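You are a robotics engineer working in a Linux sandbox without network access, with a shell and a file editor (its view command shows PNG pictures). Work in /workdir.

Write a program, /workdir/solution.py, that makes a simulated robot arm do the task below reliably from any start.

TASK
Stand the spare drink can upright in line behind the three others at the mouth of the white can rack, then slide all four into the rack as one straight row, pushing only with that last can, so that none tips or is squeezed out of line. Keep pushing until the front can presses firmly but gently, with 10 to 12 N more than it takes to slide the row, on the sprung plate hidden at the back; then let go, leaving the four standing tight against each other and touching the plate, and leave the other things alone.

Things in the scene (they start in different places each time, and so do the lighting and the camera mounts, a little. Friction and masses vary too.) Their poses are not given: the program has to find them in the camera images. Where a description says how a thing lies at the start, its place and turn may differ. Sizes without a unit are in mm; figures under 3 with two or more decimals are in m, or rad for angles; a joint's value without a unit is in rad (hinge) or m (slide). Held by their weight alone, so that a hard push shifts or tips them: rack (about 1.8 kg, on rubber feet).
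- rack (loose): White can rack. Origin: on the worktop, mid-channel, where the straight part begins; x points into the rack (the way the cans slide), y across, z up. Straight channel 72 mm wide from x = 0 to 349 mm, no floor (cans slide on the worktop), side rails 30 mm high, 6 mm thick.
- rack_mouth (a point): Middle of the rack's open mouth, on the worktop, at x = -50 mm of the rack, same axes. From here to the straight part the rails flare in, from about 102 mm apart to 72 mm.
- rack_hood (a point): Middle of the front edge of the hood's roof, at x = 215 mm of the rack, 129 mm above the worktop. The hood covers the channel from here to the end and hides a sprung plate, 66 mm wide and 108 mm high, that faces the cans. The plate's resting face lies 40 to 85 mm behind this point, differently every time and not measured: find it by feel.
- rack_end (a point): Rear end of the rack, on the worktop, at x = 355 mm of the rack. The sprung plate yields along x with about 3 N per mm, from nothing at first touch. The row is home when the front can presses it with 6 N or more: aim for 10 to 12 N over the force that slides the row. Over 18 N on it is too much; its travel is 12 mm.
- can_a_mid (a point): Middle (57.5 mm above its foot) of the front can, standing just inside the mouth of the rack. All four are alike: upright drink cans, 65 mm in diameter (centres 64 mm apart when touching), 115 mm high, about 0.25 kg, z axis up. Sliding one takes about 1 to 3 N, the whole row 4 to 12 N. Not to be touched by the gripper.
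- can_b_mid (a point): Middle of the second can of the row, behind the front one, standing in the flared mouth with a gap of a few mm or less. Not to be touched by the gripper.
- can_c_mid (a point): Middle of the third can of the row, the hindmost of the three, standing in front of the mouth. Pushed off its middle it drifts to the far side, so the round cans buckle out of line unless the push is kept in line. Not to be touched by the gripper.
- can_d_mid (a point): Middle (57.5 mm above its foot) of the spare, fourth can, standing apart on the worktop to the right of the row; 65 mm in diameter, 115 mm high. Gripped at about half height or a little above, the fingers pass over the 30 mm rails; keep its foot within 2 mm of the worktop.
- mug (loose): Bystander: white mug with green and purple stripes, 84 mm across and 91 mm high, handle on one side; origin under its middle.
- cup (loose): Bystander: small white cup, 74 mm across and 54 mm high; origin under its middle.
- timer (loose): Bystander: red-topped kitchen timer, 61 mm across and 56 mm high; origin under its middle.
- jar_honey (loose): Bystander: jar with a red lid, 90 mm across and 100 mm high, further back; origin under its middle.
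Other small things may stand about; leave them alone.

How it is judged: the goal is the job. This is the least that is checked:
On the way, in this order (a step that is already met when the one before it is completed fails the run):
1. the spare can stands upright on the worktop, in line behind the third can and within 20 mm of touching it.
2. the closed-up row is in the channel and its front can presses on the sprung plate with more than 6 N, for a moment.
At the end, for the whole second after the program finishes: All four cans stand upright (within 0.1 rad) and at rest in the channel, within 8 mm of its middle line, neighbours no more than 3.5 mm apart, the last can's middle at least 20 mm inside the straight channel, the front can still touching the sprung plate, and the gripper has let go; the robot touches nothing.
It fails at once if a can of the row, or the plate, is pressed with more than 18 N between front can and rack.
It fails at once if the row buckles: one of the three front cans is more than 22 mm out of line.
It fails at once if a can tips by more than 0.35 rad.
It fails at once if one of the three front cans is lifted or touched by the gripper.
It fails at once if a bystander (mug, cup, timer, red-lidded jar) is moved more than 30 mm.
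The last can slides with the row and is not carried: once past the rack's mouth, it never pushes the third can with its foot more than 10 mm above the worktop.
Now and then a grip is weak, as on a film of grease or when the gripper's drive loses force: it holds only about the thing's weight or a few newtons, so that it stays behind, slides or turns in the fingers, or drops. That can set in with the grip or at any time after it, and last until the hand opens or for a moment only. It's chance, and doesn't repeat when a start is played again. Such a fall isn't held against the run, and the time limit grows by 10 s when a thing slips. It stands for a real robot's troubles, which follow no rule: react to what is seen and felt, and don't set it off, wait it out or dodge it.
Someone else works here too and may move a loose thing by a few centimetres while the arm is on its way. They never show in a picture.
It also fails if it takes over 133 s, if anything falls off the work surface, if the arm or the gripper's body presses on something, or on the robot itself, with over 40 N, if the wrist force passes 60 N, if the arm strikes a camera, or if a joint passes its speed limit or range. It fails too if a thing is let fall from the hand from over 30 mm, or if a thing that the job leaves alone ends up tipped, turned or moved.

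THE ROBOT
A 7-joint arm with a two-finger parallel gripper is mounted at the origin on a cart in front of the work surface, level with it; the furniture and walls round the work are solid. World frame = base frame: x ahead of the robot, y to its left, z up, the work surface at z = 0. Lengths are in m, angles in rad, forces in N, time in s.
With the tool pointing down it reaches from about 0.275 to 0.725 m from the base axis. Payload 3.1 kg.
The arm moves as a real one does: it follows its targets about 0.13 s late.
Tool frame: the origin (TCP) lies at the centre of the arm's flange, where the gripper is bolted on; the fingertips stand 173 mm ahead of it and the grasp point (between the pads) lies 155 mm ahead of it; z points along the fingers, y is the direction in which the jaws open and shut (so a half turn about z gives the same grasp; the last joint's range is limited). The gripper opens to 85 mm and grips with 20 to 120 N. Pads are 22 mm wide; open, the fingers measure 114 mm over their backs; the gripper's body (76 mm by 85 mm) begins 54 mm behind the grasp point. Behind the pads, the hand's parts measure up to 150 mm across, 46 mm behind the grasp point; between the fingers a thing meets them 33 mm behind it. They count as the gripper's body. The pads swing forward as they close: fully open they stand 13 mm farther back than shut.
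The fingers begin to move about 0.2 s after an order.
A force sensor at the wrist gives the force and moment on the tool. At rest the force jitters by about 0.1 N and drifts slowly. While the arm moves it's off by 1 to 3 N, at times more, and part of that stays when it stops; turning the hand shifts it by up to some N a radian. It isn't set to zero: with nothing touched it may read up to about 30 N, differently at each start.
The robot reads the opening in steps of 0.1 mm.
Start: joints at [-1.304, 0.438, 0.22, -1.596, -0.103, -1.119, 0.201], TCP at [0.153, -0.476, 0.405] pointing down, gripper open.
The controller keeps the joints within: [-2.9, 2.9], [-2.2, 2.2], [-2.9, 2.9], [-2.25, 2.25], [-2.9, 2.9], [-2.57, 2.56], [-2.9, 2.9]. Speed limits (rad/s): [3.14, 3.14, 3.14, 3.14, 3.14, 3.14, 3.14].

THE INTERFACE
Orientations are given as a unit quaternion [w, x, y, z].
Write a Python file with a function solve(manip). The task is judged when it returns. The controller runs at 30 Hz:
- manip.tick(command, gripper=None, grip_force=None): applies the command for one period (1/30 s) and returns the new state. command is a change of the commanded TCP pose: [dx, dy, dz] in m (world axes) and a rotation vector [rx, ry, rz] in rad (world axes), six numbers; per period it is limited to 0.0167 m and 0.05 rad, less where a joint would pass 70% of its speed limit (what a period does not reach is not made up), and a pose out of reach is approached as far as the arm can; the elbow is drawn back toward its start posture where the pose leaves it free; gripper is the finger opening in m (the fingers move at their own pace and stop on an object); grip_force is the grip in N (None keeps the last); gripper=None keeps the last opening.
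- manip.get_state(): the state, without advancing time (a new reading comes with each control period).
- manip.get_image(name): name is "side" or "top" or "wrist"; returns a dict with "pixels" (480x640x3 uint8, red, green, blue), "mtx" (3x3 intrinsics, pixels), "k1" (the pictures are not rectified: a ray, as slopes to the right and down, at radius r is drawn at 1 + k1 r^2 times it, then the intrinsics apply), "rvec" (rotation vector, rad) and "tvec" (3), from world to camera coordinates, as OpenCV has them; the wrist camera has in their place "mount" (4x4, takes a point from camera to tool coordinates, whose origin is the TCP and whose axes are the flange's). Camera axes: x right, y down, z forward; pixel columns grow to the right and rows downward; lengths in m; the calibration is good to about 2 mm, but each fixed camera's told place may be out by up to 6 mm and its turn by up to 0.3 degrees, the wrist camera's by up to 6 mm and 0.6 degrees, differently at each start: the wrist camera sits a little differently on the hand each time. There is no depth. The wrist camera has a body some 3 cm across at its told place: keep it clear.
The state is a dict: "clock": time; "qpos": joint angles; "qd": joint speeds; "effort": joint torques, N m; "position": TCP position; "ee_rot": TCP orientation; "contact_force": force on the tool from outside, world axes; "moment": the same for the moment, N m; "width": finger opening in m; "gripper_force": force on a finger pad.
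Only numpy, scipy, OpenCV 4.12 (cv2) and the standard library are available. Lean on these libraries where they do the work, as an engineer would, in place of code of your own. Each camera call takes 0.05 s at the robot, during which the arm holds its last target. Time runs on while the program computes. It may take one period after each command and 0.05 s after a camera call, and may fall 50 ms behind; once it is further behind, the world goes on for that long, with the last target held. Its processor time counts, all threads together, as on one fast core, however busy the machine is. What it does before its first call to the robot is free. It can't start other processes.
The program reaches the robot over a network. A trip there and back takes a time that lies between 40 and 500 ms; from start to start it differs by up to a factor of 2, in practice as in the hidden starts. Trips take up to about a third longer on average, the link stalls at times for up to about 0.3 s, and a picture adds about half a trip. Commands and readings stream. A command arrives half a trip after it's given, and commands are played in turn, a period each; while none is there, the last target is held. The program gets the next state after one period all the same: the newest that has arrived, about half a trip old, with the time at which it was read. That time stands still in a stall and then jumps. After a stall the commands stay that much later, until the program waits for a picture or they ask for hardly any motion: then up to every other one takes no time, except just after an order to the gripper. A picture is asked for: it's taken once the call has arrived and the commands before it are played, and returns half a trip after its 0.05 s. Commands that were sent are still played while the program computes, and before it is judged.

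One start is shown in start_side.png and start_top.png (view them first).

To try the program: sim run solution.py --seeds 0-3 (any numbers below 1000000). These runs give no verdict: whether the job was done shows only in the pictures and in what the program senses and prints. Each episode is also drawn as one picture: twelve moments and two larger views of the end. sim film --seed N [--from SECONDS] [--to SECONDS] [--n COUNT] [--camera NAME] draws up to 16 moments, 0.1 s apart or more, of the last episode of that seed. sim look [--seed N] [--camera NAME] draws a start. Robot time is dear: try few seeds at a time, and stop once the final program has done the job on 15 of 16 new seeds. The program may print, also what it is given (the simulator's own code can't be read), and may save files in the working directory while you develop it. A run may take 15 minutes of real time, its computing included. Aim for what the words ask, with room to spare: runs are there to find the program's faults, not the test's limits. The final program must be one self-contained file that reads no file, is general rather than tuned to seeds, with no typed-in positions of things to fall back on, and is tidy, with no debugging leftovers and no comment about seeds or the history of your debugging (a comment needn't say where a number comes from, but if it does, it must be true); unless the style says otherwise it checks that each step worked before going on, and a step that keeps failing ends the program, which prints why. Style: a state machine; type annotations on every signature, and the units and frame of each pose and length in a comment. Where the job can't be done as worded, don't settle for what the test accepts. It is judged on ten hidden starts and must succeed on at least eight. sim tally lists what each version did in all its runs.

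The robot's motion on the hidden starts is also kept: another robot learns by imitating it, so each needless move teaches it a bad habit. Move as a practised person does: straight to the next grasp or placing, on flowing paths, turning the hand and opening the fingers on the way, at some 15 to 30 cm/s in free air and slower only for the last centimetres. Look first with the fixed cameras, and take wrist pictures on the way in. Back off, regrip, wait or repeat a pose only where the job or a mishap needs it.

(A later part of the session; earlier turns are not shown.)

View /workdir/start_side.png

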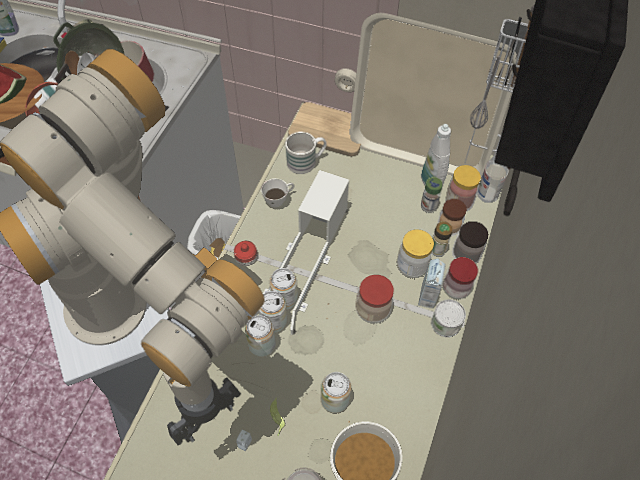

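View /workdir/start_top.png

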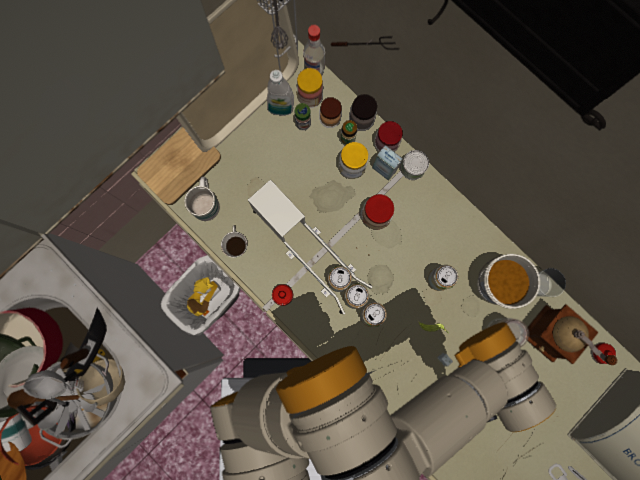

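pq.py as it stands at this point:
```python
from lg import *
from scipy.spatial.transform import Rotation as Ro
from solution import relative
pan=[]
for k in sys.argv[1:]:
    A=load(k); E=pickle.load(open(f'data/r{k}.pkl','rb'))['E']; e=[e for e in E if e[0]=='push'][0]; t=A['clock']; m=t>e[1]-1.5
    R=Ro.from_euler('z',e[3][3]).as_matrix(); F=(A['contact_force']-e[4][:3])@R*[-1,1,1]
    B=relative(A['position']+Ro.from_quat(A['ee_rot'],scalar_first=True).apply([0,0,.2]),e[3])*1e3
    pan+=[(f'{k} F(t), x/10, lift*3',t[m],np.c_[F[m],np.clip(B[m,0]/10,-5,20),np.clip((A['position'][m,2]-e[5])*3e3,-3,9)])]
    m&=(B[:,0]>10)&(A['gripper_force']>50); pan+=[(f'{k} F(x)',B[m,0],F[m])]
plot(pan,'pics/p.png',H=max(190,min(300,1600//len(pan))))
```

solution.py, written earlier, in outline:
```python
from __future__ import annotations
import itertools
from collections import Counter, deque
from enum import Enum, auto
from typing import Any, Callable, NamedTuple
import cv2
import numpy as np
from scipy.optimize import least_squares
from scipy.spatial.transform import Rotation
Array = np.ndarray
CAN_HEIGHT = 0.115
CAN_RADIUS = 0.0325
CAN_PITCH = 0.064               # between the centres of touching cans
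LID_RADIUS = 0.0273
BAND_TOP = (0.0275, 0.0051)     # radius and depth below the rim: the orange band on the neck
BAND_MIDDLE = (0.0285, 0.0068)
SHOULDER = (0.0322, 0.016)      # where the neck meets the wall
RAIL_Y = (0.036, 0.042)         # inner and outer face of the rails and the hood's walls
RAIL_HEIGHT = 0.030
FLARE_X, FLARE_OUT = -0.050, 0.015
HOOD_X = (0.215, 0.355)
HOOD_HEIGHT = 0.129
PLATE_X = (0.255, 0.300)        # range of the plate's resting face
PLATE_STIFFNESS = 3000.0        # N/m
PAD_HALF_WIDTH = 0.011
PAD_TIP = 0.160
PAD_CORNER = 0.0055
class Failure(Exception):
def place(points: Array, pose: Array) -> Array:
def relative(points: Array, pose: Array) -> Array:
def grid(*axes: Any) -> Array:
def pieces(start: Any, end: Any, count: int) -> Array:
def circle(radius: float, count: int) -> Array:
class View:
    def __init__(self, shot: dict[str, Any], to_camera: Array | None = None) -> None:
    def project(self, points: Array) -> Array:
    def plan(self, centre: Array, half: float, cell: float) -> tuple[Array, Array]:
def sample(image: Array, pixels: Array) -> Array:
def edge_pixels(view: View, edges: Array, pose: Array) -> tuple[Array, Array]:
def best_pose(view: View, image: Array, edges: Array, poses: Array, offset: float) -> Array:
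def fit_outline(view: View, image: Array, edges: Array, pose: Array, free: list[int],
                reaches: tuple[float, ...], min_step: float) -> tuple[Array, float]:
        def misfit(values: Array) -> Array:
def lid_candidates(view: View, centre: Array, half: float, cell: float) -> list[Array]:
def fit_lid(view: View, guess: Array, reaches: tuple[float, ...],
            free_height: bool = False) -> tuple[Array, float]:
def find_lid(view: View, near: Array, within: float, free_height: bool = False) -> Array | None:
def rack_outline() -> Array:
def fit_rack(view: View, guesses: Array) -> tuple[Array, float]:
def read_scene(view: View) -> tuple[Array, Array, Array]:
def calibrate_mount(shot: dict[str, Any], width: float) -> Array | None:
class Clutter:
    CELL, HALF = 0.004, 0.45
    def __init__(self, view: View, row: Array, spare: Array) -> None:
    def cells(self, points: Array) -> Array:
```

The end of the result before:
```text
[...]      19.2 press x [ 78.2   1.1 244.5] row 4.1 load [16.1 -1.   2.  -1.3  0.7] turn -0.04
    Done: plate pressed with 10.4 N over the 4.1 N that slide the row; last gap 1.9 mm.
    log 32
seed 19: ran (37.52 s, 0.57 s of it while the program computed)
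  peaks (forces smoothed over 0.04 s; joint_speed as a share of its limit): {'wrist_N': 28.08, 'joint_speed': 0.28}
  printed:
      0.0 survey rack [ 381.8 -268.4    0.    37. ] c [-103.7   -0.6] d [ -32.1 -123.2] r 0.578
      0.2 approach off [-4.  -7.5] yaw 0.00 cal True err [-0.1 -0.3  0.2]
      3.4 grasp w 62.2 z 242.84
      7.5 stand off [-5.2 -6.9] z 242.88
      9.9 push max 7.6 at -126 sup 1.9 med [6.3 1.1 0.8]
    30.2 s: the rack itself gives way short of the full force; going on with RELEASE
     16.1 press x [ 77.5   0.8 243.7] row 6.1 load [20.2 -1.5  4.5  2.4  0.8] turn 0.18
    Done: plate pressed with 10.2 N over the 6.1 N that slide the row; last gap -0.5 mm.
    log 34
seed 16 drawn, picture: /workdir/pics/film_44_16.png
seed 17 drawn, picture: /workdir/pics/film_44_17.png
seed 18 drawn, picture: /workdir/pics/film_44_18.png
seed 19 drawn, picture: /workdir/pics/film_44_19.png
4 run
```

```bash
cd /workdir && python3 chk.py 32 33 34 35; python3 pq.py 32 33 34; cat lg.py; python3 - <<'E'
import pickle,numpy as np
d=pickle.load(open('data/r35.pkl','rb'))
for c,g,s in d['T'][::3]:
    if 5<s['clock']<19.5: print(f"{s['clock']:.2f} z {s['position'][2]*1e3:.1f} w {s['width']*1e3:.1f} f {s['gripper_force']:.0f} Fz {s['contact_force'][2]:.1f}",end=' | ')
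print([(n,i,s['clock']) for n,i,r,s in d['I']])
E
```

View /workdir/pics/p.png

```text
32 hood end shift [1.6 0.1] yaw mrad 1 share 0.42 | flare y [1.] 0.5 [73.1 -0.4] [138.9   3.1] None 
33 hood end shift [3.4 0.1] yaw mrad -9 share 0.4 | flare y [2.6] 0.88 [46.7  0.3] [111.3   5.7] None 
34 hood end shift [2.3 0. ] yaw mrad -1 share 0.42 | flare y [-1.4] 0.83 [72.5 -0.2] [136.    2.5] None 
35 hood end shift [0.1 0. ] yaw mrad 0 share 0.47 | flare y [0.5] 0.83 [35.7  0.6] [100.8   1.6] None 
import pickle,sys,numpy as np,cv2
from plot import plot
def load(k):
    d=pickle.load(open(f'data/r{k}.pkl','rb')); T=d['T']
    A={n:np.array([t[2][n] for t in T]) for n in T[0][2]}; A['cmd']=np.array([t[0] for t in T]); A['I']=d['I']; return A
def pics(A,path='pics/w.png',name='wrist'):
    ims=[i[2]['pixels'][...,::-1] for i in A['I'] if i[0]==name]
    while len(ims)%3: ims.append(ims[0]*0)
    cv2.imwrite(path,np.vstack([np.hstack(ims[i:i+3]) for i in range(0,len(ims),3)]))
if __name__=='__main__':
    A=load(sys.argv[1]); t=A['clock']; c=np.cumsum(A['cmd'][:,:3],0)+A['position'][0]
    plot([('pos',t,A['position']),('z',t,np.c_[A['position'][:,2],c[:,2]]),('pos-cmd mm',t,np.clip((A['position']-c)*1e3,-15,15)),('F',t,np.clip(A['contact_force']-A['contact_force'][0],-20,20)),('M',t,A['moment']-A['moment'][0]),('qd',t,A['qd']),('w,gf',t,np.c_[A['width']*1e3,A['gripper_force']])],'pics/p.png')
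    pics(A)
5.10 z 266.1 w 85.4 f 0 Fz 4.9 | 5.20 z 254.2 w 85.4 f 0 Fz 4.6 | 5.29 z 246.2 w 85.4 f 0 Fz 3.9 | 5.39 z 242.4 w 85.4 f 0 Fz 4.2 | 5.49 z 241.5 w 85.4 f 0 Fz 5.0 | 5.59 z 241.3 w 82.0 f 0 Fz 4.6 | 5.70 z 241.8 w 67.5 f 0 Fz 5.2 | 5.80 z 242.9 w 62.3 f 110 Fz 19.6 | 5.90 z 242.9 w 62.3 f 110 Fz 14.4 | 6.00 z 242.1 w 63.1 f 36 Fz 4.8 | 6.10 z 241.8 w 63.5 f 14 Fz 5.9 | 6.19 z 241.8 w 63.5 f 13 Fz 5.7 | 6.29 z 241.8 w 63.5 f 13 Fz 5.3 | 6.40 z 242.1 w 63.5 f 13 Fz 3.8 | 6.49 z 242.6 w 63.5 f 13 Fz 3.6 | 6.60 z 243.4 w 72.6 f 0 Fz 4.8 | 6.70 z 243.8 w 77.9 f 0 Fz 4.6 | 7.33 z 244.5 w 78.1 f 0 Fz 4.7 | 7.42 z 244.5 w 78.1 f 0 Fz 4.8 | 7.52 z 244.4 w 78.1 f 0 Fz 4.7 | 7.62 z 244.4 w 78.1 f 0 Fz 4.7 | 7.72 z 244.3 w 78.1 f 0 Fz 4.8 | 7.83 z 243.7 w 78.1 f 0 Fz 4.7 | 7.92 z 242.6 w 78.1 f 0 Fz 4.7 | 8.03 z 241.7 w 78.1 f 0 Fz 4.8 | 8.12 z 241.6 w 78.1 f 0 Fz 4.7 | 8.22 z 241.7 w 73.4 f 0 Fz 4.9 | 8.32 z 242.7 w 61.9 f 109 Fz 4.4 | 8.43 z 242.5 w 61.9 f 109 Fz 6.8 | 8.53 z 242.5 w 61.9 f 110 Fz 11.9 | 8.62 z 242.5 w 61.9 f 110 Fz 11.5 | 8.72 z 242.5 w 61.9 f 110 Fz 11.3 | 8.82 z 242.5 w 61.9 f 110 Fz 11.5 | 8.93 z 242.5 w 61.9 f 110 Fz 8.7 | 9.03 z 242.5 w 61.9 f 109 Fz 3.1 | 9.10 z 244.3 w 61.9 f 109 Fz 1.1 | 9.22 z 260.4 w 61.9 f 109 Fz 2.1 | 9.32 z 274.6 w 61.9 f 109 Fz 3.6 | 9.43 z 283.3 w 61.9 f 109 Fz 3.3 | 9.53 z 287.1 w 61.9 f 109 Fz 3.4 | 9.62 z 286.5 w 61.9 f 109 Fz 2.2 | 9.72 z 285.8 w 61.9 f 109 Fz 2.2 | 9.82 z 286.2 w 61.9 f 109 Fz 2.6 | 9.93 z 286.5 w 61.9 f 109 Fz 3.2 | 10.02 z 286.6 w 61.9 f 109 Fz 2.9 | 10.12 z 286.8 w 61.9 f 109 Fz 2.4 | 10.22 z 286.9 w 61.9 f 109 Fz 2.3 | 10.32 z 287.0 w 61.9 f 109 Fz 3.0 | 10.43 z 287.2 w 61.9 f 109 Fz 2.3 | 10.53 z 287.4 w 61.9 f 109 Fz 2.5 | 10.62 z 287.5 w 61.9 f 109 Fz 2.7 | 11.24 z 286.8 w 61.6 f 111 Fz 2.8 | 11.34 z 286.8 w 61.6 f 111 Fz 2.7 | 11.45 z 286.7 w 61.6 f 111 Fz 2.5 | 11.55 z 286.6 w 61.6 f 111 Fz 2.8 | 12.17 z 286.1 w 61.6 f 111 Fz 2.8 | 12.28 z 286.1 w 61.6 f 111 Fz 2.9 | 12.38 z 286.1 w 61.6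 f 111 Fz 2.9 | 12.47 z 286.1 w 61.6 f 111 Fz 2.8 | 12.57 z 285.7 w 61.6 f 111 Fz 3.3 | 12.68 z 282.7 w 61.6 f 111 Fz 3.0 | 12.78 z 275.5 w 61.6 f 111 Fz 3.1 | 12.88 z 264.6 w 61.6 f 111 Fz 2.3 | 12.97 z 255.6 w 61.6 f 111 Fz 2.1 | 13.07 z 251.4 w 61.6 f 111 Fz 2.1 | 13.17 z 251.0 w 61.6 f 111 Fz 2.7 | 13.28 z 251.2 w 61.6 f 111 Fz 2.7 | 13.38 z 251.3 w 61.6 f 111 Fz 3.0 | 13.47 z 251.3 w 61.6 f 111 Fz 3.1 | 13.56 z 250.7 w 61.6 f 111 Fz 2.9 | 13.68 z 250.0 w 61.6 f 111 Fz 2.8 | 13.78 z 249.5 w 61.6 f 111 Fz 2.7 | 13.88 z 249.5 w 61.6 f 111 Fz 2.9 | 13.97 z 249.7 w 61.6 f 111 Fz 2.8 | 14.07 z 249.4 w 61.6 f 111 Fz 2.9 | 14.17 z 249.0 w 61.6 f 111 Fz 2.8 | 14.28 z 248.6 w 61.6 f 111 Fz 2.8 | 14.38 z 248.3 w 61.6 f 111 Fz 2.7 | 14.47 z 248.2 w 61.6 f 111 Fz 2.8 | 14.57 z 248.0 w 61.6 f 111 Fz 2.8 | 14.68 z 247.6 w 61.6 f 111 Fz 2.8 | 14.78 z 247.2 w 61.6 f 111 Fz 2.7 | 14.88 z 247.0 w 61.6 f 111 Fz 2.9 | 14.97 z 246.9 w 61.6 f 111 Fz 2.9 | 15.06 z 246.7 w 61.6 f 111 Fz 3.0 | 15.17 z 246.3 w 61.6 f 111 Fz 3.0 | 15.27 z 246.2 w 61.6 f 112 Fz 12.7 | 15.38 z 246.2 w 61.6 f 113 Fz 16.5 | 15.47 z 246.2 w 61.6 f 113 Fz 18.9 | 15.57 z 246.2 w 61.6 f 114 Fz 24.4 | 15.67 z 246.2 w 61.6 f 114 Fz 28.3 | 15.78 z 246.1 w 62.2 f 79 Fz 5.2 | 15.88 z 245.1 w 75.3 f 0 Fz 5.1 | 15.97 z 244.8 w 77.9 f 0 Fz 4.7 | 16.60 z 244.9 w 78.1 f 0 Fz 4.8 | 16.68 z 244.9 w 78.1 f 0 Fz 5.0 | 16.80 z 244.9 w 78.1 f 0 Fz 4.9 | 16.89 z 244.9 w 78.1 f 0 Fz 4.9 | 16.99 z 244.9 w 78.1 f 0 Fz 5.1 | 17.10 z 243.9 w 78.1 f 0 Fz 4.9 | 17.19 z 242.8 w 78.1 f 0 Fz 5.0 | 17.29 z 241.8 w 78.1 f 0 Fz 5.0 | 17.39 z 241.6 w 78.1 f 0 Fz 5.0 | 17.50 z 241.8 w 73.4 f 0 Fz 4.9 | 17.60 z 242.6 w 61.9 f 109 Fz 4.8 | 17.70 z 242.4 w 61.9 f 110 Fz 14.2 | 17.79 z 242.4 w 61.9 f 111 Fz 16.5 | 17.89 z 242.4 w 61.9 f 111 Fz 16.3 | 18.00 z 242.4 w 61.9 f 110 Fz 14.7 | 18.07 z 242.4 w 61.9 f 110 Fz 13.4 | 18.20 z 242.5 w 61.9 f 110 Fz 11.7 | 18.29 z 242.5 w 61.9 f 109 Fz 2.7 | 18.40 z 248.3 w 61.9 f 109 Fz 2.6 | 18.48 z 259.2 w 61.9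 f 109 Fz 2.6 | 18.59 z 273.6 w 61.9 f 109 Fz 3.9 | 18.69 z 282.5 w 61.9 f 109 Fz 3.7 | 18.80 z 285.7 w 61.9 f 109 Fz 3.0 | 18.88 z 285.6 w 61.9 f 109 Fz 2.5 | 19.00 z 285.7 w 61.9 f 109 Fz 2.6 | 19.09 z 285.6 w 61.9 f 109 Fz 2.6 | [('top', 0, 0.3583), ('wrist', 78, 3.8583), ('wrist', 160, 7.225), ('wrist', 262, 11.15), ('wrist', 274, 12.0583), ('wrist', 391, 16.5), ('wrist', 469, 19.6333), ('wrist', 1115, 41.6667), ('top', 1115, 42.2083)]
```

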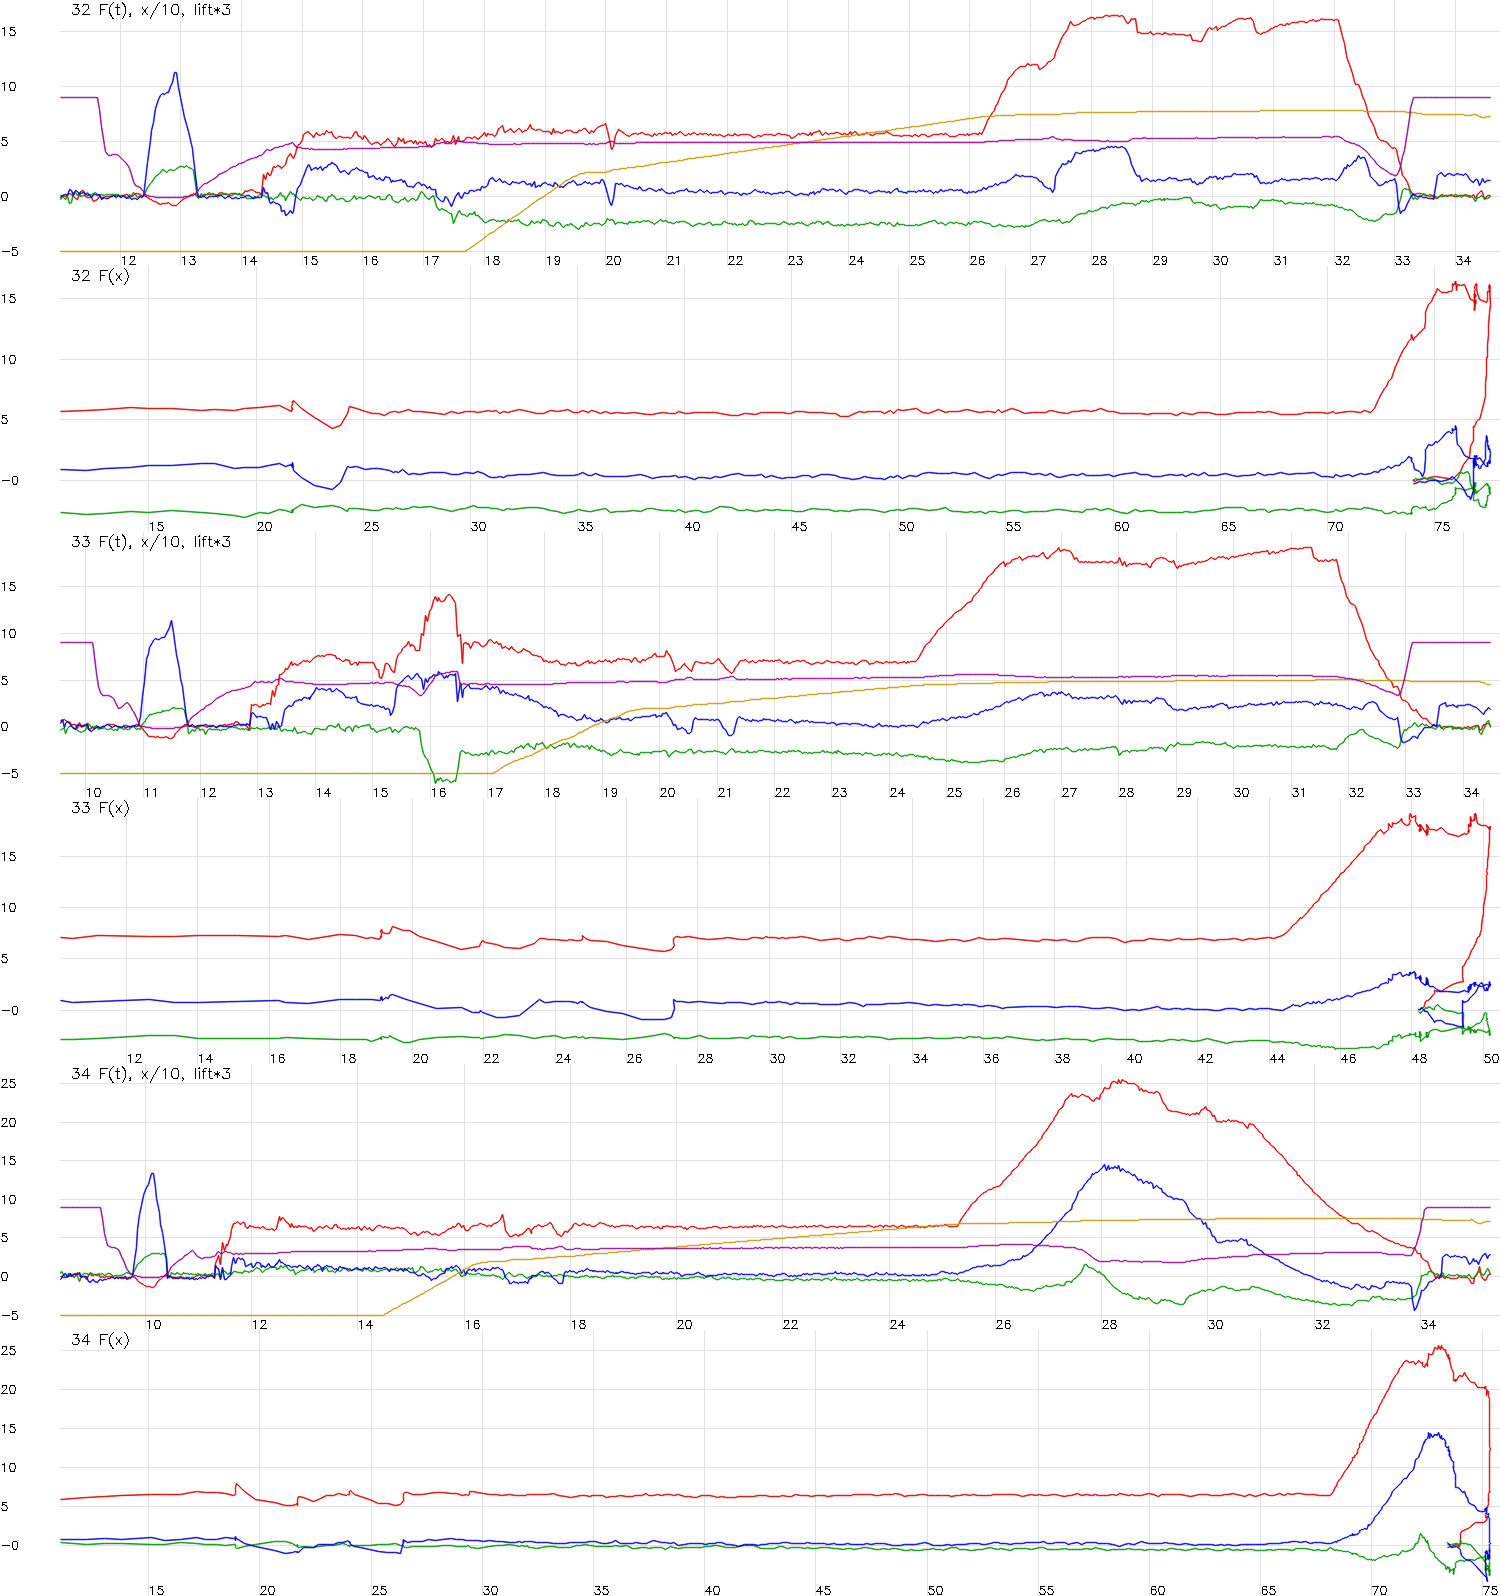

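```bash
cd /workdir && sim run solution.py --seeds 20-25 2>&1 | cut -c1-220 | tail -70
```

```text
seed 20: ran (34.2 s, 0.46 s of it while the program computed)
  peaks (forces smoothed over 0.04 s; joint_speed as a share of its limit): {'wrist_N': 29.63, 'joint_speed': 0.28}; upsets: ['can_d was moved 26 mm at 2.3 s']
  printed:
    Done: plate pressed with 10.3 N over the 5.3 N that slide the row; last gap 0.1 mm.
seed 21: ran (31.83 s, 0.42 s of it while the program computed)
  peaks (forces smoothed over 0.04 s; joint_speed as a share of its limit): {'wrist_N': 23.72, 'joint_speed': 0.29}
  printed:
    Done: plate pressed with 10.3 N over the 4.8 N that slide the row; last gap 0.1 mm.
seed 22: ran (30.07 s, 0.47 s of it while the program computed)
  peaks (forces smoothed over 0.04 s; joint_speed as a share of its limit): {'wrist_N': 15.59, 'joint_speed': 0.28}
  printed:
    Done: plate pressed with 10.3 N over the 4.6 N that slide the row; last gap 0.0 mm.
seed 23: ran (32.06 s, 0.44 s of it while the program computed)
  peaks (forces smoothed over 0.04 s; joint_speed as a share of its limit): {'wrist_N': 18.52, 'joint_speed': 0.27}; upsets: ['can_d was moved 27 mm at 2.3 s']
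  printed:
    Done: plate pressed with 10.4 N over the 4.6 N that slide the row; last gap -0.0 mm.
seed 24: ran (34.46 s, 0.47 s of it while the program computed)
  peaks (forces smoothed over 0.04 s; joint_speed as a share of its limit): {'wrist_N': 18.58, 'joint_speed': 0.29}; upsets: ['can_d was moved 35 mm at 2.4 s']
  printed:
    28.7 s: the rack itself gives way short of the full force; going on with RELEASE
    Done: plate pressed with 9.6 N over the 3.6 N that slide the row; last gap -0.5 mm.
seed 25: ran (33.93 s, 0.33 s of it while the program computed)
  peaks (forces smoothed over 0.04 s; joint_speed as a share of its limit): {'wrist_N': 14.5, 'joint_speed': 0.29}
  printed:
    Done: plate pressed with 10.3 N over the 3.3 N that slide the row; last gap 2.3 mm.
seed 20 drawn, picture: /workdir/pics/film_50_20.png
seed 21 drawn, picture: /workdir/pics/film_50_21.png
seed 22 drawn, picture: /workdir/pics/film_50_22.png
seed 23 drawn, picture: /workdir/pics/film_50_23.png
seed 24 drawn, picture: /workdir/pics/film_50_24.png
seed 25 drawn, picture: /workdir/pics/film_50_25.png
6 run
```

```bash
cd /workdir && cat > rel.py <<'E'
import pickle,sys,numpy as np
import solution as S
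from scipy.spatial.transform import Rotation as R
for k in sys.argv[1:]:
    d=pickle.load(open(f'data/r{k}.pkl','rb')); e=[e for e in d['E'] if e[0]=='release'][-1]; rack,tare,sz=e[3],e[4],e[5]
    cmd=np.array(S.START_TCP)+np.cumsum([t[0][:3] for t in d['T']],0)
    print('log',k)
    for i,(c,g,s) in enumerate(d['T']):
        if e[1]-.2<s['clock']<e[2]-.3 and (i%2==0 or g):
            Rm=R.from_quat(np.roll(s['ee_rot'],-1)); p=S.relative(np.array(s['position']),rack); b=S.relative(s['position']+Rm.apply([0,0,.2]),rack)
            F=S.place(s['contact_force']-tare[:3],rack*[0,0,0,-1]); q=S.relative(cmd[i],rack)
            print(f"{s['clock']:.2f} cmd {q[0]*1e3:.2f} {(q[2]-sz)*1e3:.2f} tcp {p[0]*1e3:.2f} {p[1]*1e3:.2f} {(p[2]-sz)*1e3:.2f} b {b[0]*1e3:.2f} {b[1]*1e3:.2f} F {-F[0]:.1f} {F[1]:.1f} {F[2]:.1f} w {s['width']*1e3:.1f}",g or '')
E
python3 rel.py 32 34
```

View /workdir/pics/film_50_25.png

```text
log 32
30.27 cmd 82.61 3.01 tcp 78.19 1.12 1.78 b 76.89 2.35 F 15.7 -1.0 1.8 w 62.0 
30.32 cmd 82.65 3.02 tcp 78.20 1.11 1.77 b 76.89 2.35 F 15.9 -1.0 2.0 w 62.0 
30.39 cmd 82.66 3.03 tcp 78.21 1.11 1.77 b 76.89 2.35 F 16.0 -1.0 2.0 w 62.0 
30.47 cmd 82.66 3.03 tcp 78.23 1.11 1.77 b 76.89 2.35 F 16.2 -1.0 1.9 w 62.0 
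30.53 cmd 82.66 3.03 tcp 78.29 1.11 1.77 b 76.97 2.34 F 16.1 -0.9 2.0 w 62.0 
30.60 cmd 82.66 3.03 tcp 78.30 1.12 1.77 b 76.98 2.35 F 16.2 -1.1 2.0 w 62.0 
30.67 cmd 82.65 3.03 tcp 78.31 1.13 1.77 b 76.97 2.38 F 15.8 -1.1 1.9 w 62.0 
30.73 cmd 82.58 3.06 tcp 78.45 1.21 1.76 b 77.13 2.51 F 14.9 -0.9 1.9 w 62.0 
30.79 cmd 82.40 3.12 tcp 78.68 1.17 1.79 b 77.43 2.45 F 14.7 -0.3 1.1 w 62.0 
30.87 cmd 82.13 3.22 tcp 78.72 1.15 1.79 b 77.48 2.44 F 14.9 -0.4 1.1 w 62.0 
30.93 cmd 81.83 3.32 tcp 78.73 1.15 1.79 b 77.48 2.45 F 15.1 -0.4 1.2 w 62.0 
30.99 cmd 81.53 3.42 tcp 78.73 1.16 1.79 b 77.49 2.45 F 15.3 -0.3 1.3 w 62.0 
31.06 cmd 81.23 3.53 tcp 78.73 1.16 1.79 b 77.48 2.46 F 15.5 -0.4 1.3 w 62.0 
31.12 cmd 80.92 3.64 tcp 78.75 1.17 1.79 b 77.51 2.47 F 15.6 -0.4 1.6 w 62.0 
31.19 cmd 80.61 3.75 tcp 78.80 1.16 1.79 b 77.57 2.46 F 15.6 -0.7 1.5 w 62.0 
31.27 cmd 80.30 3.86 tcp 78.79 1.16 1.78 b 77.56 2.46 F 15.6 -0.6 1.4 w 62.0 
31.33 cmd 79.98 3.97 tcp 78.80 1.16 1.79 b 77.57 2.46 F 15.8 -0.7 1.5 w 62.0 
31.40 cmd 79.67 4.03 tcp 78.81 1.16 1.79 b 77.58 2.46 F 15.8 -0.6 1.5 w 62.0 
31.44 cmd 79.35 4.03 tcp 78.81 1.17 1.79 b 77.57 2.47 F 15.9 -0.7 1.5 w 62.0 
31.52 cmd 79.03 4.03 tcp 78.80 1.16 1.79 b 77.57 2.46 F 15.8 -0.6 1.6 w 62.0 
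31.60 cmd 78.72 4.03 tcp 78.81 1.17 1.79 b 77.58 2.47 F 16.0 -0.7 1.5 w 62.0 
31.67 cmd 78.40 4.03 tcp 78.81 1.17 1.78 b 77.57 2.47 F 16.0 -0.6 1.6 w 62.0 
31.73 cmd 78.08 4.03 tcp 78.81 1.16 1.79 b 77.58 2.46 F 15.9 -0.8 1.6 w 62.0 
31.79 cmd 77.76 4.03 tcp 78.80 1.15 1.79 b 77.57 2.45 F 16.2 -0.8 1.5 w 62.0 
31.87 cmd 77.44 4.03 tcp 78.81 1.15 1.80 b 77.58 2.44 F 16.1 -0.8 1.6 w 62.0 
31.93 cmd 77.12 4.03 tcp 78.80 1.14 1.79 b 77.57 2.44 F 16.0 -0.9 1.5 w 62.0 
32.00 cmd 76.80 4.03 tcp 78.80 1.14 1.79 b 77.57 2.43 F 16.0 -0.8 1.5 w 62.0 
32.04 cmd 76.48 4.03 tcp 78.80 1.13 1.79 b 77.58 2.42 F 16.1 -0.9 1.4 w 62.0 
32.13 cmd 76.16 4.03 tcp 78.79 1.23 1.73 b 77.59 2.55 F 14.6 -1.0 2.2 w 62.0 
32.20 cmd 75.85 4.03 tcp 78.68 1.23 1.67 b 77.54 2.55 F 12.8 -1.2 2.6 w 62.0 
32.26 cmd 75.58 4.03 tcp 78.62 1.21 1.63 b 77.52 2.54 F 12.0 -1.3 2.7 w 62.0 
32.33 cmd 75.34 4.03 tcp 78.52 1.20 1.58 b 77.47 2.53 F 10.4 -1.5 3.3 w 62.0 
32.40 cmd 75.12 4.03 tcp 78.47 1.21 1.53 b 77.45 2.57 F 10.2 -1.8 3.7 w 62.0 
32.47 cmd 74.92 4.03 tcp 78.40 1.24 1.45 b 77.42 2.63 F 9.1 -2.1 3.5 w 62.0 
32.52 cmd 74.73 4.03 tcp 78.34 1.28 1.36 b 77.40 2.71 F 8.1 -2.0 3.1 w 62.0 
32.60 cmd 74.57 4.03 tcp 78.28 1.39 1.20 b 77.36 2.90 F 6.9 -2.2 1.8 w 62.0 
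32.66 cmd 74.42 4.03 tcp 78.18 1.49 1.07 b 77.27 3.07 F 6.2 -2.3 1.4 w 62.0 
32.73 cmd 74.29 4.03 tcp 78.07 1.61 0.94 b 77.16 3.28 F 5.2 -2.2 0.9 w 62.0 
32.80 cmd 74.18 4.03 tcp 77.96 1.69 0.82 b 77.06 3.39 F 5.0 -1.8 1.0 w 62.0 
32.85 cmd 74.08 4.03 tcp 77.87 1.67 0.77 b 77.01 3.35 F 4.9 -1.6 1.3 w 62.0 
32.92 cmd 73.98 4.03 tcp 77.74 1.68 0.70 b 76.90 3.36 F 4.6 -1.7 1.4 w 62.0 
32.99 cmd 73.89 4.03 tcp 77.63 1.67 0.63 b 76.83 3.34 F 4.4 -1.5 1.6 w 62.0 
33.06 cmd 73.80 4.03 tcp 77.40 1.73 0.71 b 76.84 3.26 F 3.3 -0.9 -0.9 w 62.0 
33.13 cmd 73.76 4.03 tcp 76.90 1.88 1.19 b 76.62 3.29 F 1.9 0.5 -1.4 w 62.0 0.078
33.20 cmd 73.76 4.03 tcp 76.38 1.59 1.96 b 76.36 2.66 F 1.3 0.6 -0.7 w 62.0 
33.26 cmd 73.76 4.03 tcp 75.95 1.03 2.66 b 76.09 1.67 F 0.5 0.2 -0.1 w 62.0 
33.33 cmd 73.76 4.03 tcp 75.45 0.49 3.26 b 75.67 0.75 F 0.1 -0.2 0.1 w 62.0 
33.40 cmd 73.76 4.03 tcp 74.86 0.31 3.50 b 75.04 0.47 F 0.3 0.0 0.0 w 62.0 
33.45 cmd 73.76 4.03 tcp 74.53 0.27 3.54 b 74.67 0.42 F 0.1 0.0 -0.1 w 62.0 
33.52 cmd 73.76 4.03 tcp 74.18 0.21 3.58 b 74.29 0.33 F 0.0 0.1 -0.2 w 62.0 
33.58 cmd 73.76 4.03 tcp 74.04 0.17 3.60 b 74.13 0.27 F -0.1 0.1 -0.2 w 62.0 
33.64 cmd 73.76 4.03 tcp 73.94 0.13 3.64 b 74.02 0.20 F -0.1 0.0 -0.3 w 62.0 
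33.73 cmd 73.76 4.03 tcp 73.89 -0.04 3.87 b 73.98 -0.10 F -0.0 -0.0 2.0 w 73.6 
33.80 cmd 73.76 4.38 tcp 73.87 -0.02 3.89 b 73.94 -0.07 F 0.0 0.0 1.8 w 77.9 
33.86 cmd 73.76 6.42 tcp 73.87 -0.04 3.91 b 73.94 -0.11 F -0.1 0.0 2.0 w 77.9 
33.93 cmd 73.76 10.89 tcp 73.84 -0.04 3.91 b 73.92 -0.11 F 0.1 0.0 2.0 w 78.1 
34.00 cmd 73.76 17.70 tcp 73.85 -0.04 3.91 b 73.92 -0.11 F -0.0 0.1 2.0 w 78.1 
34.07 cmd 73.76 26.14 tcp 73.84 -0.06 3.92 b 73.91 -0.12 F 0.1 0.1 2.0 w 78.1 
34.13 cmd 73.76 35.17 tcp 73.75 0.08 3.83 b 73.79 0.07 F 0.0 0.0 1.9 w 78.1 
log 34
30.06 cmd 83.54 3.50 tcp 77.03 0.66 0.79 b 74.35 2.31 F 21.2 -1.7 5.6 w 62.2 
30.12 cmd 83.54 3.50 tcp 77.21 0.71 0.79 b 74.61 2.37 F 20.9 -1.9 5.2 w 62.2 
30.18 cmd 83.54 3.50 tcp 77.42 0.74 0.80 b 74.87 2.40 F 20.2 -1.5 4.4 w 62.2 
30.25 cmd 83.55 3.50 tcp 77.60 0.78 0.82 b 75.07 2.43 F 20.0 -1.4 4.4 w 62.2 
30.32 cmd 83.55 3.50 tcp 77.62 0.77 0.84 b 75.09 2.41 F 20.2 -1.3 4.6 w 62.2 
30.39 cmd 83.55 3.50 tcp 77.63 0.76 0.85 b 75.11 2.39 F 20.3 -1.5 4.6 w 62.2 
30.46 cmd 83.54 3.50 tcp 77.63 0.75 0.84 b 75.11 2.37 F 20.2 -1.6 4.7 w 62.2 
30.52 cmd 83.47 3.53 tcp 77.63 0.74 0.85 b 75.12 2.36 F 20.2 -1.9 4.6 w 62.2 
30.59 cmd 83.27 3.60 tcp 77.64 0.73 0.85 b 75.13 2.34 F 20.0 -1.8 4.8 w 62.2 
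30.65 cmd 82.96 3.70 tcp 77.67 0.73 0.87 b 75.16 2.34 F 20.0 -1.7 4.9 w 62.2 
30.72 cmd 82.63 3.82 tcp 77.63 0.72 0.85 b 75.15 2.33 F 19.4 -1.7 4.8 w 62.2 
30.78 cmd 82.30 3.94 tcp 77.64 0.74 0.90 b 75.19 2.36 F 19.8 -1.6 4.0 w 62.2 
30.86 cmd 81.96 4.05 tcp 77.71 0.78 0.95 b 75.27 2.39 F 19.7 -1.4 3.8 w 62.2 
30.93 cmd 81.63 4.17 tcp 77.67 0.78 0.95 b 75.27 2.38 F 19.1 -1.4 3.7 w 62.2 
30.99 cmd 81.30 4.29 tcp 77.63 0.79 0.95 b 75.28 2.40 F 18.7 -1.6 3.4 w 62.2 
31.05 cmd 80.96 4.40 tcp 77.60 0.79 0.95 b 75.28 2.40 F 18.1 -1.7 3.0 w 62.2 
31.12 cmd 80.63 4.50 tcp 77.55 0.80 0.96 b 75.29 2.41 F 17.5 -1.8 2.8 w 62.2 
31.18 cmd 80.30 4.50 tcp 77.51 0.80 0.95 b 75.28 2.42 F 17.2 -1.9 2.6 w 62.2 
31.25 cmd 79.96 4.50 tcp 77.48 0.81 0.96 b 75.29 2.43 F 16.7 -2.2 2.4 w 62.2 
31.32 cmd 79.63 4.50 tcp 77.43 0.81 0.97 b 75.29 2.43 F 16.1 -2.3 2.1 w 62.2 
31.38 cmd 79.31 4.50 tcp 77.41 0.81 0.97 b 75.31 2.43 F 15.8 -2.5 1.8 w 62.2 
31.46 cmd 78.99 4.50 tcp 77.36 0.82 0.97 b 75.31 2.44 F 15.1 -2.7 1.4 w 62.2 
31.52 cmd 78.68 4.50 tcp 77.32 0.82 0.97 b 75.31 2.44 F 14.6 -2.7 1.3 w 62.2 
31.58 cmd 78.39 4.50 tcp 77.29 0.82 0.98 b 75.31 2.45 F 14.1 -2.8 1.0 w 62.2 
31.66 cmd 78.10 4.50 tcp 77.25 0.82 0.98 b 75.32 2.45 F 13.6 -2.9 0.8 w 62.2 
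31.73 cmd 77.83 4.50 tcp 77.21 0.82 0.99 b 75.32 2.45 F 13.1 -3.0 0.7 w 62.2 
31.78 cmd 77.57 4.50 tcp 77.18 0.83 0.99 b 75.32 2.46 F 12.6 -3.1 0.4 w 62.2 
31.86 cmd 77.31 4.50 tcp 77.14 0.83 1.00 b 75.31 2.45 F 12.0 -3.0 0.2 w 62.2 
31.92 cmd 77.07 4.50 tcp 77.11 0.83 1.00 b 75.31 2.46 F 11.6 -3.2 0.1 w 62.2 
31.99 cmd 76.84 4.50 tcp 77.07 0.84 1.00 b 75.31 2.47 F 10.9 -3.2 -0.2 w 62.2 
32.06 cmd 76.61 4.50 tcp 77.04 0.84 1.01 b 75.31 2.47 F 10.5 -3.3 -0.4 w 62.2 
32.12 cmd 76.40 4.50 tcp 77.01 0.84 1.01 b 75.31 2.47 F 10.2 -3.3 -0.6 w 62.2 
32.19 cmd 76.20 4.50 tcp 76.97 0.85 1.02 b 75.30 2.48 F 9.8 -3.5 -0.5 w 62.2 
32.26 cmd 76.00 4.50 tcp 76.94 0.85 1.02 b 75.31 2.48 F 9.3 -3.5 -0.6 w 62.2 
32.33 cmd 75.81 4.50 tcp 76.91 0.85 1.03 b 75.31 2.48 F 8.9 -3.6 -0.9 w 62.2 
32.38 cmd 75.63 4.50 tcp 76.89 0.86 1.03 b 75.30 2.48 F 8.6 -3.6 -1.0 w 62.2 
32.46 cmd 75.46 4.50 tcp 76.85 0.86 1.03 b 75.29 2.48 F 8.2 -3.7 -1.1 w 62.2 
32.51 cmd 75.30 4.50 tcp 76.82 0.86 1.04 b 75.29 2.49 F 7.9 -3.6 -1.2 w 62.2 
32.59 cmd 75.14 4.50 tcp 76.80 0.87 1.04 b 75.29 2.50 F 7.6 -3.7 -1.4 w 62.2 
32.66 cmd 74.98 4.50 tcp 76.76 0.87 1.05 b 75.28 2.50 F 7.2 -3.7 -1.5 w 62.2 
32.73 cmd 74.84 4.50 tcp 76.74 0.87 1.05 b 75.29 2.50 F 6.8 -3.8 -1.6 w 62.2 
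32.77 cmd 74.70 4.50 tcp 76.71 0.87 1.04 b 75.28 2.48 F 6.9 -3.4 -1.1 w 62.2 
32.85 cmd 74.56 4.50 tcp 76.66 0.87 1.04 b 75.27 2.47 F 6.7 -3.1 -1.1 w 62.2 
32.92 cmd 74.43 4.50 tcp 76.63 0.87 1.04 b 75.27 2.47 F 6.3 -3.1 -1.4 w 62.2 
32.99 cmd 74.30 4.50 tcp 76.60 0.88 1.04 b 75.26 2.49 F 6.0 -3.2 -1.5 w 62.2 
33.06 cmd 74.18 4.50 tcp 76.58 0.88 1.04 b 75.26 2.48 F 5.8 -3.0 -1.5 w 62.2 
33.12 cmd 74.06 4.50 tcp 76.53 0.87 1.03 b 75.25 2.44 F 5.8 -2.5 -1.2 w 62.2 
33.19 cmd 73.94 4.50 tcp 76.50 0.88 1.02 b 75.25 2.46 F 5.5 -2.6 -1.4 w 62.2 
33.26 cmd 73.83 4.50 tcp 76.48 0.88 1.02 b 75.25 2.46 F 5.2 -2.7 -1.6 w 62.2 
33.32 cmd 73.73 4.50 tcp 76.43 0.91 1.00 b 75.22 2.48 F 5.0 -3.0 -1.2 w 62.2 
33.39 cmd 73.62 4.50 tcp 76.36 0.94 0.96 b 75.18 2.47 F 4.7 -3.0 -0.6 w 62.2 
33.46 cmd 73.53 4.50 tcp 76.34 0.94 0.96 b 75.18 2.47 F 4.6 -2.9 -0.8 w 62.2 
33.52 cmd 73.44 4.50 tcp 76.30 0.95 0.95 b 75.16 2.46 F 4.3 -3.1 -0.8 w 62.2 
33.59 cmd 73.35 4.50 tcp 76.26 0.96 0.94 b 75.14 2.48 F 4.2 -2.9 -0.9 w 62.2 
33.66 cmd 73.26 4.50 tcp 76.23 0.97 0.93 b 75.13 2.47 F 4.1 -3.0 -0.9 w 62.2 
33.73 cmd 73.18 4.50 tcp 76.20 0.97 0.93 b 75.12 2.47 F 3.9 -3.0 -0.9 w 62.2 
33.79 cmd 73.10 4.50 tcp 76.17 0.98 0.91 b 75.10 2.48 F 3.7 -2.9 -1.0 w 62.2 
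33.86 cmd 73.03 4.50 tcp 76.10 1.08 1.01 b 75.14 2.50 F 3.6 -2.8 -3.2 w 62.2 
33.92 cmd 72.95 4.50 tcp 75.97 1.28 1.38 b 75.16 2.56 F 3.3 -2.4 -4.0 w 62.0 
33.99 cmd 72.92 4.50 tcp 75.29 1.31 1.98 b 74.66 2.45 F 2.9 -0.6 -2.5 w 62.0 0.078
34.05 cmd 72.92 4.50 tcp 74.81 1.24 2.60 b 74.34 2.20 F 2.2 0.2 -1.9 w 62.0 
34.12 cmd 72.92 4.50 tcp 74.29 0.84 3.27 b 74.04 1.45 F 1.9 0.3 -1.2 w 62.0 
34.19 cmd 72.92 4.50 tcp 74.05 0.51 3.69 b 73.98 0.85 F 1.0 0.7 -0.6 w 62.0 
34.25 cmd 72.92 4.50 tcp 73.95 0.30 3.93 b 74.01 0.47 F 0.4 0.5 -0.5 w 62.0 
34.32 cmd 72.92 4.50 tcp 73.70 0.08 4.13 b 73.82 0.08 F 0.2 0.4 -0.1 w 62.0 
34.39 cmd 72.92 4.50 tcp 73.32 -0.03 4.23 b 73.42 -0.09 F -0.1 0.1 0.5 w 62.7 
34.46 cmd 72.92 4.50 tcp 73.17 -0.17 4.41 b 73.26 -0.32 F -0.2 0.0 2.7 w 71.4 
34.52 cmd 72.92 4.55 tcp 73.06 -0.17 4.47 b 73.13 -0.33 F -0.1 0.2 2.7 w 77.8 
34.59 cmd 72.92 5.58 tcp 73.01 -0.20 4.48 b 73.07 -0.37 F -0.2 0.1 2.6 w 77.9 
34.66 cmd 72.92 8.76 tcp 72.98 -0.20 4.49 b 73.04 -0.36 F -0.2 0.1 2.7 w 78.1 
34.73 cmd 72.92 14.39 tcp 72.94 -0.12 4.44 b 73.04 -0.23 F -0.0 0.1 2.7 w 78.1 
34.79 cmd 72.92 22.04 tcp 72.91 -0.15 4.48 b 73.01 -0.29 F -0.1 0.0 2.5 w 78.1 
34.86 cmd 72.92 30.81 tcp 72.87 -0.14 4.48 b 72.96 -0.27 F -0.2 0.1 2.5 w 78.1 
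34.92 cmd 72.92 39.58 tcp 72.94 -0.15 5.10 b 73.21 -0.44 F -0.3 0.2 1.5 w 78.1
```

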